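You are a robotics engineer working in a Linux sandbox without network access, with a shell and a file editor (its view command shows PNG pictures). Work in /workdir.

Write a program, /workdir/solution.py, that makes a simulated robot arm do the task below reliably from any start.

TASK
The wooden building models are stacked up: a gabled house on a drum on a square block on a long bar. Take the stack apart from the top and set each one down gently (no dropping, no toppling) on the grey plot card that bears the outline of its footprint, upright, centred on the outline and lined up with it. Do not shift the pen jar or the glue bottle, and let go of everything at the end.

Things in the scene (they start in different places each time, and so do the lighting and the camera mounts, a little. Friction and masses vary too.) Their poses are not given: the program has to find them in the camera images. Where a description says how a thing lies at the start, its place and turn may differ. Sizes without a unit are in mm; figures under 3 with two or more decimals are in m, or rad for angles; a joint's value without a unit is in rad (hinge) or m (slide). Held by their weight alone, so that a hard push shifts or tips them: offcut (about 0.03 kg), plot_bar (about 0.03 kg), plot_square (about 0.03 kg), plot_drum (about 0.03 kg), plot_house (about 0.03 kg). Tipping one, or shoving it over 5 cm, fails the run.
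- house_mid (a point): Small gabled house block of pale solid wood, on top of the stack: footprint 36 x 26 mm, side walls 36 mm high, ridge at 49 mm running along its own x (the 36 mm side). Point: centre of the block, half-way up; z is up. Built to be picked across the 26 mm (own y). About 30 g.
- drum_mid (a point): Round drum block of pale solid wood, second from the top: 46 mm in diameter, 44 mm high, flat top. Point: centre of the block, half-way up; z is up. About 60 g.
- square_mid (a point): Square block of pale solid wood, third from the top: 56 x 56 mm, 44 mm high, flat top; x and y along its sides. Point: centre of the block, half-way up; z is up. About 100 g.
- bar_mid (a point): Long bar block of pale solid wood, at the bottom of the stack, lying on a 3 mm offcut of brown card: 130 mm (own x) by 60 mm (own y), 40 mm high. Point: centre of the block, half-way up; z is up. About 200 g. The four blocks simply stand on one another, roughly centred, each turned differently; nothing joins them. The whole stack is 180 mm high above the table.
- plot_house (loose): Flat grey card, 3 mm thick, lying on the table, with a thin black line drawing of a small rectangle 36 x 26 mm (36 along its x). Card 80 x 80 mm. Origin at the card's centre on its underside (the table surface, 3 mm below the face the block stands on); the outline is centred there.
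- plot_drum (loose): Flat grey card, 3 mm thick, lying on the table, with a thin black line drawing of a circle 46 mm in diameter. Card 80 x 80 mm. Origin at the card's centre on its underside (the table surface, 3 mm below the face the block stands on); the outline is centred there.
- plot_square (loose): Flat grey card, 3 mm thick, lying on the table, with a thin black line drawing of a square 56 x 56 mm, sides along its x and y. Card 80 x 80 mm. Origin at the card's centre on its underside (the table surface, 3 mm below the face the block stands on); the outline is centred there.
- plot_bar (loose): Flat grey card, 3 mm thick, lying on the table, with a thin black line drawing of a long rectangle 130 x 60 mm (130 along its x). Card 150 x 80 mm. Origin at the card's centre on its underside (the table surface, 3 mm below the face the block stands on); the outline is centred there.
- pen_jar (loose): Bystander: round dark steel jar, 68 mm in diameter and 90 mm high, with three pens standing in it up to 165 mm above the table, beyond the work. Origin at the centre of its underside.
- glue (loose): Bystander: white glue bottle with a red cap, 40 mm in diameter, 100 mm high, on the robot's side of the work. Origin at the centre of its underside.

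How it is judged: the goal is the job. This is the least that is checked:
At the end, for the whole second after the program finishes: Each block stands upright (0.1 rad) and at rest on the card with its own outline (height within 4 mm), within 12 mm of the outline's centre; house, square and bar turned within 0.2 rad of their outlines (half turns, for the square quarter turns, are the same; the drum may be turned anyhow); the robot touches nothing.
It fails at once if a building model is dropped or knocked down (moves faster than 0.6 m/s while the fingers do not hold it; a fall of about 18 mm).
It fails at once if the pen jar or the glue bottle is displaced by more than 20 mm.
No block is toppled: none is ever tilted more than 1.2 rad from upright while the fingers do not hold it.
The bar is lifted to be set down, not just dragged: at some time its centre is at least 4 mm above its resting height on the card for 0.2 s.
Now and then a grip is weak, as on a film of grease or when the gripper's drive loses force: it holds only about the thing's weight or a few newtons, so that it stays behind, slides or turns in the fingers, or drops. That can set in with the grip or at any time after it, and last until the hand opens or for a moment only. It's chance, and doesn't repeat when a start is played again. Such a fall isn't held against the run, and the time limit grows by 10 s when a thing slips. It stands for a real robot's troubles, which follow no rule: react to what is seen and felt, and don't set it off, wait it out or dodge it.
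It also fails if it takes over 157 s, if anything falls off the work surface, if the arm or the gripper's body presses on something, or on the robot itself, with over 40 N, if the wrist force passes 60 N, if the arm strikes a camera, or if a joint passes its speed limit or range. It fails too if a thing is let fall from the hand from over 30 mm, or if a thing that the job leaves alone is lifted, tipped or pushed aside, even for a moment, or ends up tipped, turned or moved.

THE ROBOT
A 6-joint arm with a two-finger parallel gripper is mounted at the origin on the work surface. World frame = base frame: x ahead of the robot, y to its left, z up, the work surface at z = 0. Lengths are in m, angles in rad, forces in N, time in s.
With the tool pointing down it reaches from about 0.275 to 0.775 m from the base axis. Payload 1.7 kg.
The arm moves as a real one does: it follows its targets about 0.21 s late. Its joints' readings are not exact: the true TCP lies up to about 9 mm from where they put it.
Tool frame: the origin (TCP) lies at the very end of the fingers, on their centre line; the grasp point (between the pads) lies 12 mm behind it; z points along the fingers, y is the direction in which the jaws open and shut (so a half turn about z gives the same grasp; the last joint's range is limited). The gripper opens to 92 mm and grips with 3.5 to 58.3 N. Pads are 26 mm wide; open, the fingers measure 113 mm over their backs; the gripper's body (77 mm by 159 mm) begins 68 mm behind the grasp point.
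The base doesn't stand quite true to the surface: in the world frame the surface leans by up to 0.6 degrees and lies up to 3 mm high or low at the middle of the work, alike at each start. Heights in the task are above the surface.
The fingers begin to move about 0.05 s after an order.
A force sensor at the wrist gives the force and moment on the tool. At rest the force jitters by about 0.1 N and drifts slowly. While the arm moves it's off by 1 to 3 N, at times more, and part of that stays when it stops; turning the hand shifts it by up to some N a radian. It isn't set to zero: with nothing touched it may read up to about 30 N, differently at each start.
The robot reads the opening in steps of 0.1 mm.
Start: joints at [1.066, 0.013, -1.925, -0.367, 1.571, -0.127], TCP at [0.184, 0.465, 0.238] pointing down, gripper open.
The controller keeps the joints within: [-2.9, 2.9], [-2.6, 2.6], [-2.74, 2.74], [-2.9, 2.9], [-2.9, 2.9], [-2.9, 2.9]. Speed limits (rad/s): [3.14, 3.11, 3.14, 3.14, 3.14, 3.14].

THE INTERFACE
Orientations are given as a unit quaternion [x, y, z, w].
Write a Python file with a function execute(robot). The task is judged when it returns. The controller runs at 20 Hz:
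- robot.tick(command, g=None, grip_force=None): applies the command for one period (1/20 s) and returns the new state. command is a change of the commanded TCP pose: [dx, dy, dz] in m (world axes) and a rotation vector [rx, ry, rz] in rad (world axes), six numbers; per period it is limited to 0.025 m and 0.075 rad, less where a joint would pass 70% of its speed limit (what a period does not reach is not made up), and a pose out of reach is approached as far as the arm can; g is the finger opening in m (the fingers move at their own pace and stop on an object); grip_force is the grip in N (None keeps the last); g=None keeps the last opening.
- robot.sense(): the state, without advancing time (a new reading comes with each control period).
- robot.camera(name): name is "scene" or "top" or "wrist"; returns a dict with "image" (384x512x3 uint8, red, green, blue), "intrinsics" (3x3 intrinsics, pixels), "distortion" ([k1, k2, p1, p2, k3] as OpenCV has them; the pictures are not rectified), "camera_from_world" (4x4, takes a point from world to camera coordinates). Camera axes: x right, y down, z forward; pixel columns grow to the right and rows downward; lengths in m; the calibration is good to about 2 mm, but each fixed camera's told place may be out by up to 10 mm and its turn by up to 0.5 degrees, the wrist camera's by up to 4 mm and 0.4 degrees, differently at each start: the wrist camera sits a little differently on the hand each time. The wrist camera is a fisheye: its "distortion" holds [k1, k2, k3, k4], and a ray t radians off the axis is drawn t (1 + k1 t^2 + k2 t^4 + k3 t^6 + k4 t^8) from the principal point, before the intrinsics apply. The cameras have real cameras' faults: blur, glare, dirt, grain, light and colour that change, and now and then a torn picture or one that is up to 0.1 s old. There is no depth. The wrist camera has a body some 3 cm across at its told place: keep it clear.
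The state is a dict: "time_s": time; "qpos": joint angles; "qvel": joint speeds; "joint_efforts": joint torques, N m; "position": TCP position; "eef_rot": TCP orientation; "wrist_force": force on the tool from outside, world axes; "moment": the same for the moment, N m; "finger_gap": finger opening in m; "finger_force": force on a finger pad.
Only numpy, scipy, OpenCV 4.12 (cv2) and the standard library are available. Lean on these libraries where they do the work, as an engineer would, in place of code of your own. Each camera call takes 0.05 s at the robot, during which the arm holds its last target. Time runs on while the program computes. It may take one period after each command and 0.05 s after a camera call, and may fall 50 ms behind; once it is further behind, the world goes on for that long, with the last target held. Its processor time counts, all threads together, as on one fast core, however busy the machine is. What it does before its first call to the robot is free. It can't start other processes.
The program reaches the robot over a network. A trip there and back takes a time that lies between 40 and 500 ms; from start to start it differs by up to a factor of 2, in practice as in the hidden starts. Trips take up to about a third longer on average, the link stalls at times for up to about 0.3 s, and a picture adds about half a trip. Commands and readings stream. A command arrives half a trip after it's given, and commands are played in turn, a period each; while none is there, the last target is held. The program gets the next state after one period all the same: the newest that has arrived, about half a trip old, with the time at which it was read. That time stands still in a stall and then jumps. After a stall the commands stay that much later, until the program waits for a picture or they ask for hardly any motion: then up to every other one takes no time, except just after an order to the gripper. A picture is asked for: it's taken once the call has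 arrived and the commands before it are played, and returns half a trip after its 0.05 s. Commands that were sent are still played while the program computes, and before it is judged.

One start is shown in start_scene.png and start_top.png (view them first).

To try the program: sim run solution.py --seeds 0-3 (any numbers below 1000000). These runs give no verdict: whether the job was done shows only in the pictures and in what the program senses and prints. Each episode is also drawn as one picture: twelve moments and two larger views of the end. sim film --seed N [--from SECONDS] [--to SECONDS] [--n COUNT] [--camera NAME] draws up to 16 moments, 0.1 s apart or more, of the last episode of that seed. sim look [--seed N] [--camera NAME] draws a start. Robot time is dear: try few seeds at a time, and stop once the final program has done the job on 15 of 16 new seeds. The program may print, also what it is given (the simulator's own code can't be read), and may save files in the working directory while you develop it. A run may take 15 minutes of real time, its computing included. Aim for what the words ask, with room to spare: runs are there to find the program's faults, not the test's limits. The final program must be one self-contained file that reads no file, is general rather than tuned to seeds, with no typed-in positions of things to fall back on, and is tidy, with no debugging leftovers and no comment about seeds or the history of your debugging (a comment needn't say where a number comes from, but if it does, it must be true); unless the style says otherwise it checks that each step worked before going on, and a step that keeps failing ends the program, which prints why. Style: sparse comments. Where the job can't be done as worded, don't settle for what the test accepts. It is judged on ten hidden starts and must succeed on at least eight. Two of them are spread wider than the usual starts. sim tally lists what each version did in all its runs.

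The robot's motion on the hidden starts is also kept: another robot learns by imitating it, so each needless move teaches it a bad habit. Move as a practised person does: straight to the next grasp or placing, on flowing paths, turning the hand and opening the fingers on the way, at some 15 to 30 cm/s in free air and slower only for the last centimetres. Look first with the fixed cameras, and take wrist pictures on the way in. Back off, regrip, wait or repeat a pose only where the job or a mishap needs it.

View /workdir/start_scene.png

View /workdir/start_top.png

```bash
cd /workdir; ls -la; sim --help; sim run --help; sim look --help; sim film --help; nproc; python3 -V
```

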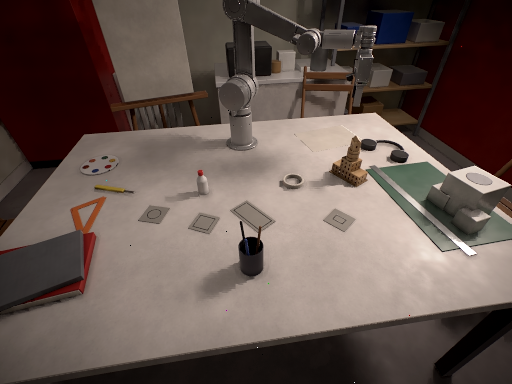

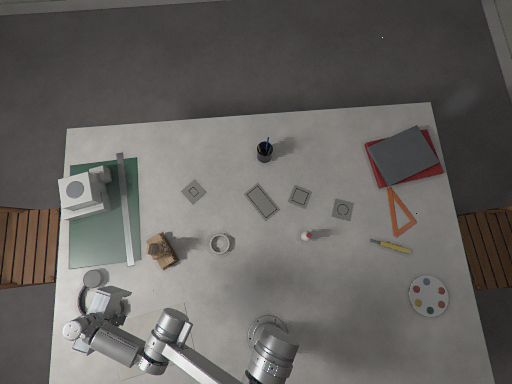

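```text
total 480
drwxr-xr-x  3 agent agent   4096 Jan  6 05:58 .
drwxr-xr-x 23 root  root    4096 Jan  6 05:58 ..
drwxr-xr-x  2 agent agent   4096 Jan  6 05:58 pics
-rw-r--r--  1 agent agent 206493 Jan  1  1970 start_scene.png
-rw-r--r--  1 agent agent 267536 Jan  1  1970 start_top.png
usage: sim [-h] {run,look,film,tally} ...

positional arguments:
  {run,look,film,tally}

options:
  -h, --help            show this help message and exit
usage: sim run [-h] [--seeds SEEDS] [--film] program

positional arguments:
  program

options:
  -h, --help     show this help message and exit
  --seeds SEEDS
  --film
usage: sim look [-h] [--seed SEED] [--camera CAMERA]

options:
  -h, --help       show this help message and exit
  --seed SEED
  --camera CAMERA
usage: sim film [-h] [--seed SEED] [--from START] [--to STOP] [--n N]
                [--camera CAMERA]

options:
  -h, --help       show this help message and exit
  --seed SEED
  --from START
  --to STOP
  --n N
  --camera CAMERA
4
Python 3.13.15
```

```bash
cd /workdir; mkdir -p data; cat > grab.py <<'E'
import numpy as np, pickle, time, os
def execute(robot):
    out={}
    s=robot.sense(); print(s)
    for n in ['top','scene','wrist','top','scene']:
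        c=robot.camera(n); out.setdefault(n,[]).append(c)
        print(n, robot.sense()['time_s'])
    np.set_printoptions(precision=4,suppress=True)
    for n in out:
        print(n,{k:v for k,v in out[n][0].items() if k!='image'})
    out['s']=s
    k=len([f for f in os.listdir('data') if f.startswith('g')])
    pickle.dump(out,open('data/g%d_%d.pkl'%(k,os.getpid()),'wb'))
E
sim run grab.py --seeds 0-1; ls data pics
```

```text
seed 0: ran (1.91 s)
  peaks (forces smoothed over 0.04 s; joint_speed as a share of its limit): {'wrist_N': 0.03, 'joint_speed': 0.0}
  printed:
    {'time_s': 0.0, 'qpos': array([ 1.06619937,  0.01329414, -1.92600443, -0.36720142,  1.5708014 ,
           -0.12680474]), 'qvel': array([ 1.80720115e-04, -2.68815807e-04, -6.54272597e-04, -3.79736023e-04,
           -3.46058478e-04, -4.42062305e-07]), 'joint_efforts': array([-1.51652490e-02, -1.72810694e+01,  1.55437706e+01, -3.18696978e+00,
           -8.45278841e-03,  4.05969813e-03]), 'position': array([0.18429726, 0.46450956, 0.23795725]), 'eef_rot': array([ 8.27305476e-01,  5.61751926e-01, -5.81123676e-04,  2.92122586e-04]), 'wrist_force': array([ 2.75412971,  5.23992039, -8.77345247]), 'moment': array([ 0.12378241, -0.1597483 , -0.05504606]), 'finger_force': 0.0, 'finger_gap': 0.09192199999999999}
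    top 0.1083
    scene 0.225
    wrist 0.3583
    top 0.475
    scene 0.5833
    top {'intrinsics': array([[293.08 ,   0.   , 257.484],
           [  0.   , 293.168, 186.324],
           [  0.   ,   0.   ,   1.   ]]), 'distortion': array([-0.0326,  0.0369, -0.0002, -0.0002, -0.0128]), 'camera_from_world': array([[-0.0279, -0.9996, -0.0083,  0.0082],
           [-0.9767,  0.029 , -0.2125,  0.5849],
           [ 0.2126,  0.0022, -0.9771,  1.1343],
           [ 0.    ,  0.    ,  0.    ,  1.    ]])}
    scene {'intrinsics': array([[263.6089,   0.    , 255.5   ],
           [  0.    , 263.6089, 191.5   ],
           [  0.    ,   0.    ,   1.    ]]), 'distortion': array([-0.0091,  0.0116,  0.    ,  0.    ,  0.    ]), 'camera_from_world': array([[ 0.1722,  0.985 ,  0.0132, -0.1038],
           [ 0.6385, -0.1014, -0.763 , -0.2694],
           [-0.7501,  0.1398, -0.6463,  1.3442],
           [ 0.    ,  0.    ,  0.    ,  1.    ]])}
    wrist {'intrinsics': array([[198.5376,   0.    , 255.18  ],
           [  0.    , 198.5568, 198.5688],
           [  0.    ,   0.    ,   1.    ]]), 'distortion': array([-0.0225,  0.0023, -0.0018, -0.    ]), 'camera_from_world': array([[ 0.9299, -0.3679, -0.0004, -0.0201],
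           [-0.3521, -0.8903,  0.2888,  0.4407],
           [-0.1067, -0.2684, -0.9574,  0.5502],
           [ 0.    ,  0.    ,  0.    ,  1.    ]])}
seed 1: ran (1.91 s)
  peaks (forces smoothed over 0.04 s; joint_speed as a share of its limit): {'wrist_N': 0.03, 'joint_speed': 0.0}
  printed:
    {'time_s': 0.0, 'qpos': array([ 1.06620156,  0.01329615, -1.92600749, -0.36720361,  1.57080202,
           -0.12679894]), 'qvel': array([-2.67744782e-04,  4.73206688e-05, -5.58622765e-04, -1.36819698e-04,
            9.01879346e-04,  5.65417650e-04]), 'joint_efforts': array([-1.29444176e-02, -1.72944987e+01,  1.55488393e+01, -3.18544889e+00,
            2.86407393e-03,  9.50012757e-03]), 'position': array([0.18429583, 0.46450952, 0.23795518]), 'eef_rot': array([ 8.27306489e-01,  5.61750433e-01, -5.82549674e-04,  2.92501815e-04]), 'wrist_force': array([ 0.76552553, -5.03352584, -2.26338288]), 'moment': array([-0.0401138 ,  0.02925857, -0.05695336]), 'finger_force': 0.0, 'finger_gap': 0.09192199999999999}
    top 0.1
    scene 0.2333
    wrist 0.3417
    top 0.475
    scene 0.5833
    top {'intrinsics': array([[293.08 ,   0.   , 257.484],
           [  0.   , 293.168, 186.324],
           [  0.   ,   0.   ,   1.   ]]), 'distortion': array([-0.0326,  0.0369, -0.0002, -0.0002, -0.0128]), 'camera_from_world': array([[-0.0394, -0.9991, -0.018 ,  0.0355],
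           [-0.9746,  0.0424, -0.2201,  0.5753],
           [ 0.2207,  0.0089, -0.9753,  1.1518],
           [ 0.    ,  0.    ,  0.    ,  1.    ]])}
    scene {'intrinsics': array([[263.6089,   0.    , 255.5   ],
           [  0.    , 263.6089, 191.5   ],
           [  0.    ,   0.    ,   1.    ]]), 'distortion': array([-0.0091,  0.0116,  0.    ,  0.    ,  0.    ]), 'camera_from_world': array([[ 0.2129,  0.977 ,  0.0154, -0.1357],
           [ 0.6089, -0.1203, -0.7841, -0.2604],
           [-0.7642,  0.1763, -0.6205,  1.3286],
           [ 0.    ,  0.    ,  0.    ,  1.    ]])}
    wrist {'intrinsics': array([[198.5376,   0.    , 255.18  ],
           [  0.    , 198.5568, 198.5688],
           [  0.    ,   0.    ,   1.    ]]), 'distortion': array([-0.0225,  0.0023, -0.0018, -0.    ]), 'camera_from_world': array([[ 0.9299, -0.3679, -0.0004, -0.0201],
           [-0.3521, -0.8903,  0.2888,  0.4407],
           [-0.1067, -0.2684, -0.9574,  0.5502],
           [ 0.    ,  0.    ,  0.    ,  1.    ]])}
2 run
data:
g0_868.pkl
g1_867.pkl

pics:
```

```bash
cd /workdir; cat > v.py <<'E'
import pickle,glob,cv2,numpy as np
rows=[]
for f in sorted(glob.glob('data/g*')):
    d=pickle.load(open(f,'rb'))
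    cv2.imwrite(f[:-4].replace('data/','pics/')+'_w.png',cv2.resize(d['wrist'][0]['image'][...,::-1],None,fx=2,fy=2,interpolation=cv2.INTER_CUBIC))
    a=cv2.resize(d['top'][0]['image'][110:310,100:420,::-1],None,fx=4,fy=4,interpolation=cv2.INTER_CUBIC)
    b=cv2.resize(d['scene'][0]['image'][100:300,100:420,::-1],None,fx=4,fy=4,interpolation=cv2.INTER_CUBIC)
    cv2.imwrite(f[:-4].replace('data/','pics/')+'_f.png',np.vstack([a,b]))
E
python3 v.py; ls pics . ; sim tally
```

```text
.:
data
grab.py
pics
start_scene.png
start_top.png
v.py

pics:
g0_868_f.png
g0_868_w.png
g1_867_f.png
g1_867_w.png
version 1, grab.py: 2 runs, on seeds 0-1; peak wrist force 0 N, highest fall 0 mm, largest shift of a thing to be left alone 0 mm
The program as it stands hasn't run.
```

View /workdir/pics/g0_868_f.png

View /workdir/pics/g1_867_f.png

View /workdir/pics/g0_868_w.png

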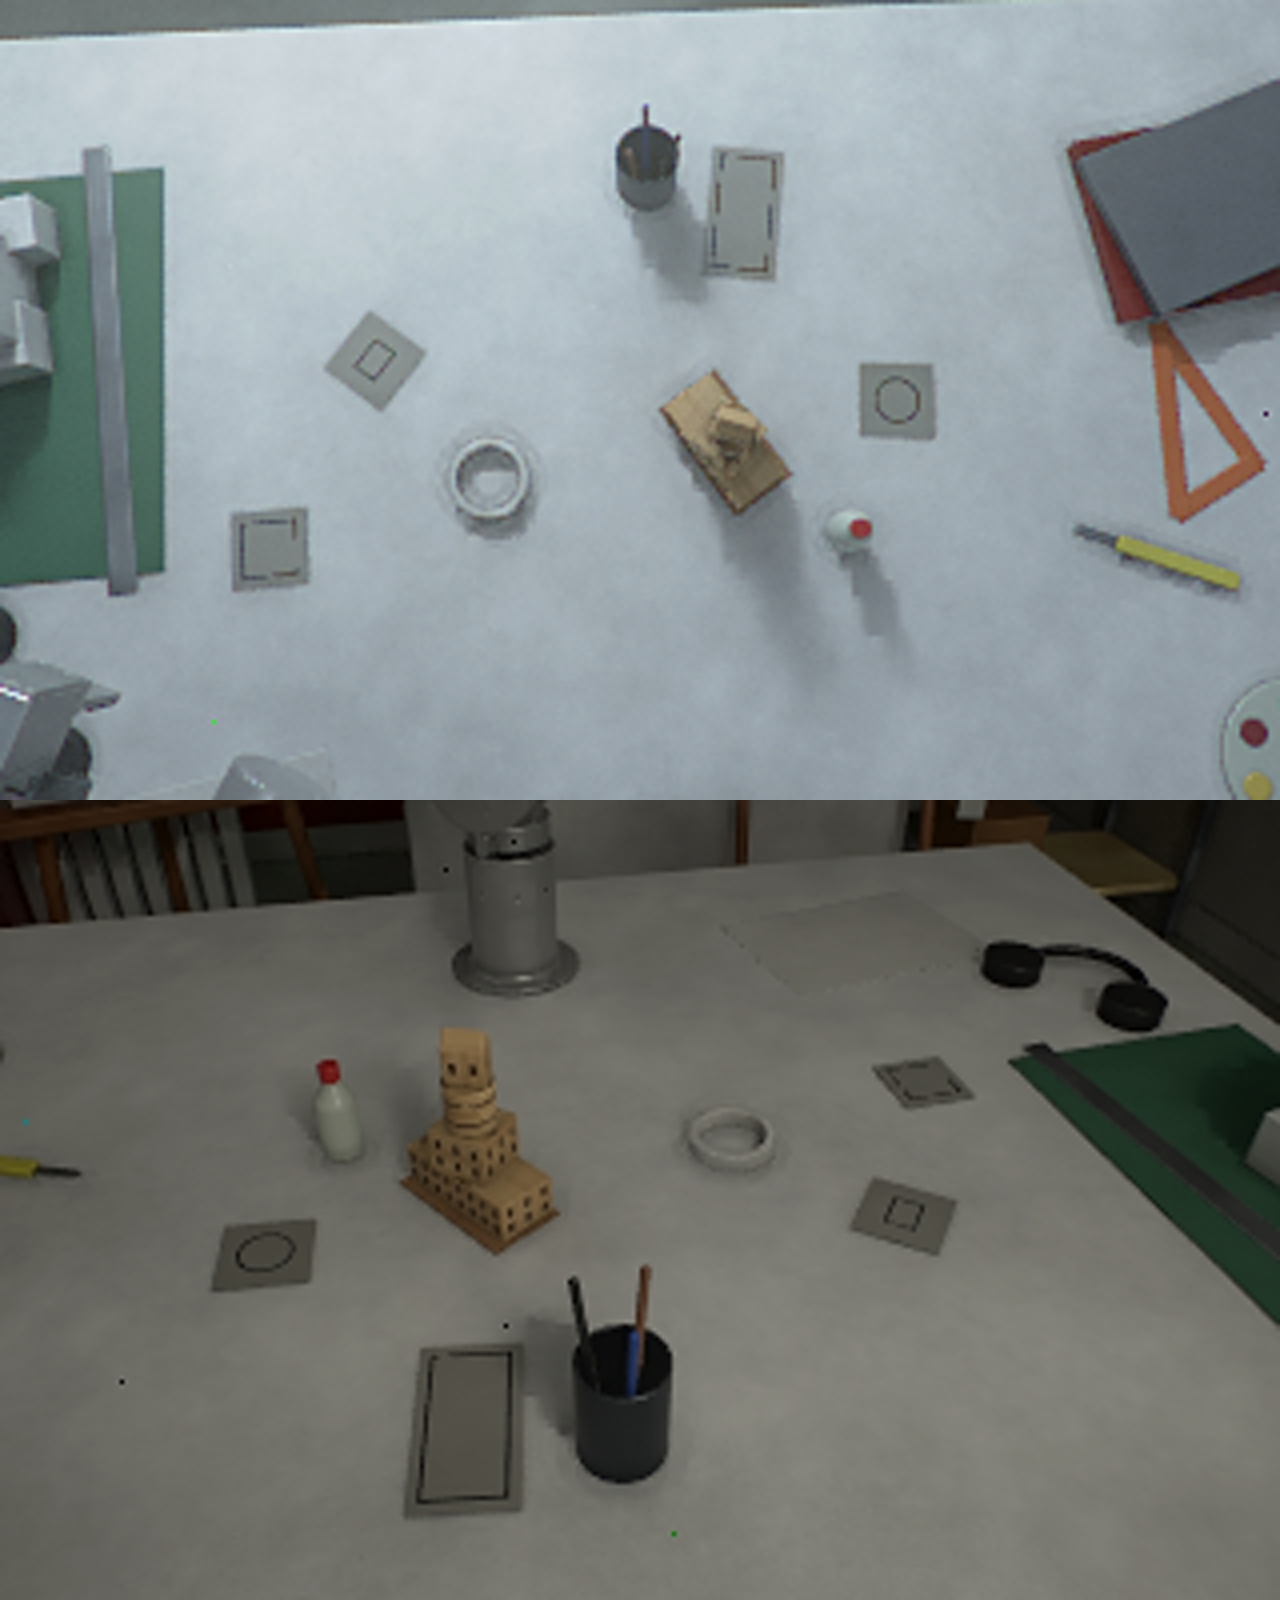

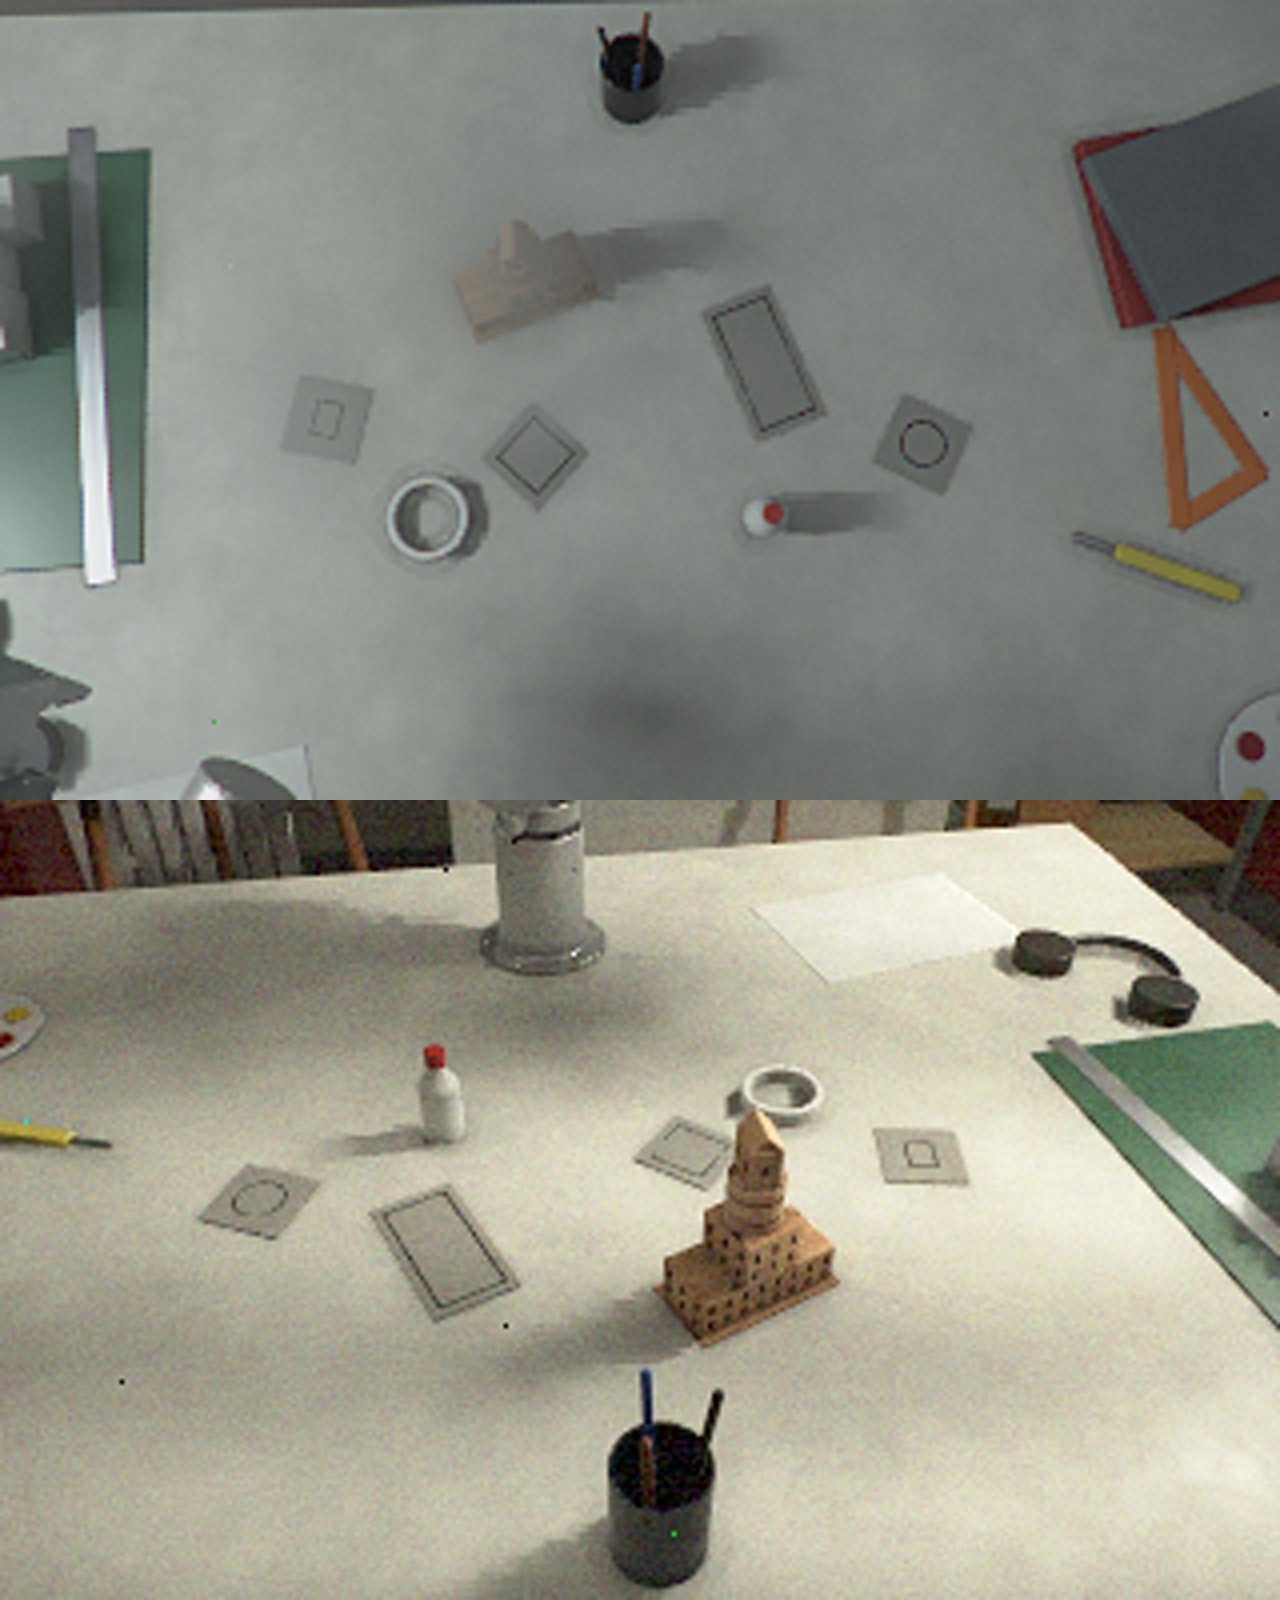

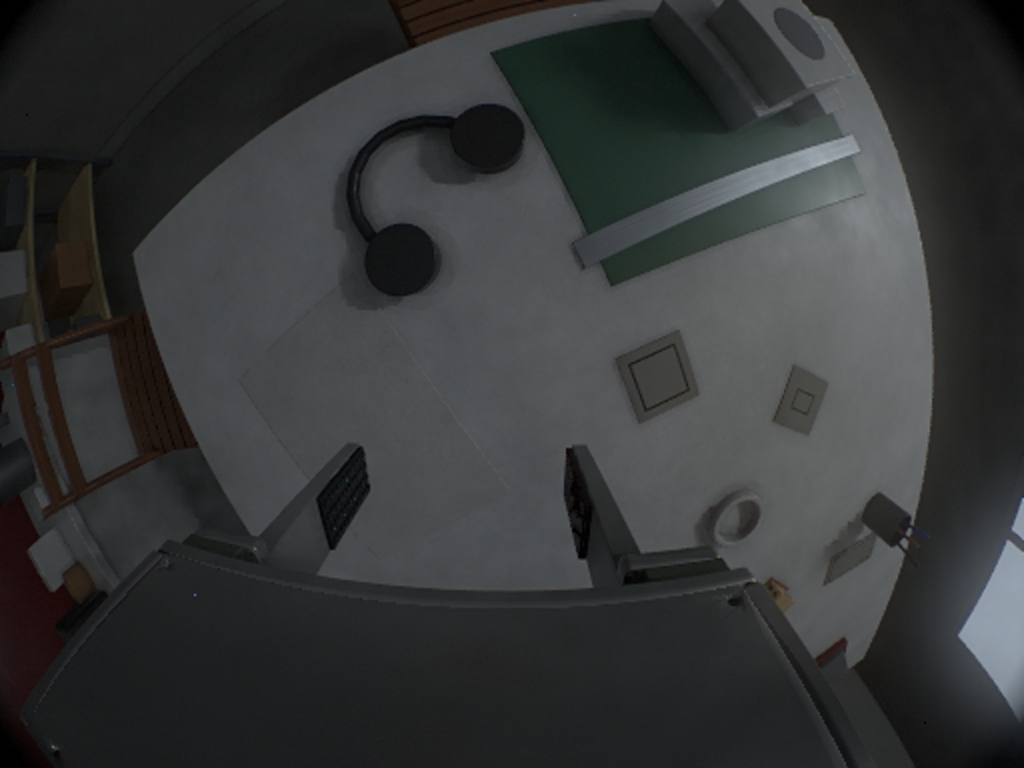

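```bash
cd /workdir; time sim look --seed 2 --camera top; ls -la . pics; python3 -c "
import pickle,numpy as np,glob
from scipy.spatial.transform import Rotation as R
np.set_printoptions(precision=4,suppress=True)
for f in glob.glob('data/g*'):
    d=pickle.load(open(f,'rb'));s=d['s'];T=np.eye(4);T[:3,:3]=R.from_quat(s['eef_rot']).as_matrix();T[:3,3]=s['position']
    print(np.linalg.inv(T)@np.linalg.inv(d['wrist'][0]['camera_from_world']), d['wrist'][0].keys())
    for n in ['top','scene']:print(np.linalg.inv(d[n][0]['camera_from_world'])[:3,3])
"
```

```text
picture: /workdir/pics/look_1.png
.:
total 492
drwxr-xr-x  4 agent agent   4096 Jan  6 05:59 .
drwxr-xr-x 23 root  root    4096 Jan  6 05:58 ..
drwxr-xr-x  2 agent agent   4096 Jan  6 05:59 data
-rw-r--r--  1 agent agent    530 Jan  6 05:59 grab.py
drwxr-xr-x  2 agent agent   4096 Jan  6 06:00 pics
-rw-r--r--  1 agent agent 206493 Jan  1  1970 start_scene.png
-rw-r--r--  1 agent agent 267536 Jan  1  1970 start_top.png
-rw-r--r--  1 agent agent    551 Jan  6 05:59 v.py

pics:
total 5220
drwxr-xr-x 2 agent agent    4096 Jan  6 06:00 .
drwxr-xr-x 4 agent agent    4096 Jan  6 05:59 ..
-rw-r--r-- 1 agent agent 1464391 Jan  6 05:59 g0_868_f.png
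-rw-r--r-- 1 agent agent  660110 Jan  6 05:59 g0_868_w.png
-rw-r--r-- 1 agent agent 2045974 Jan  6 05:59 g1_867_f.png
-rw-r--r-- 1 agent agent  798091 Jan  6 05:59 g1_867_w.png
-rw-r--r-- 1 agent agent  358429 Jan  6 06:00 look_1.png
[[ 0.001  -0.9578 -0.2876  0.0809]
 [ 1.      0.0011  0.      0.0197]
 [ 0.0003 -0.2876  0.9578 -0.1616]
 [ 0.      0.      0.      1.    ]] dict_keys(['image', 'intrinsics', 'distortion', 'camera_from_world'])
[ 0.3304 -0.0112  1.2327]
[ 1.1982 -0.113   0.6646]
[[ 0.001  -0.9578 -0.2876  0.0809]
 [ 1.      0.0011  0.      0.0197]
 [ 0.0003 -0.2876  0.9578 -0.1616]
 [ 0.      0.      0.      1.    ]] dict_keys(['image', 'intrinsics', 'distortion', 'camera_from_world'])
[0.3079 0.0008 1.2506]
[ 1.2027 -0.133   0.6222]

real	0m4.372s
user	0m0.079s
sys	0m0.016s
```

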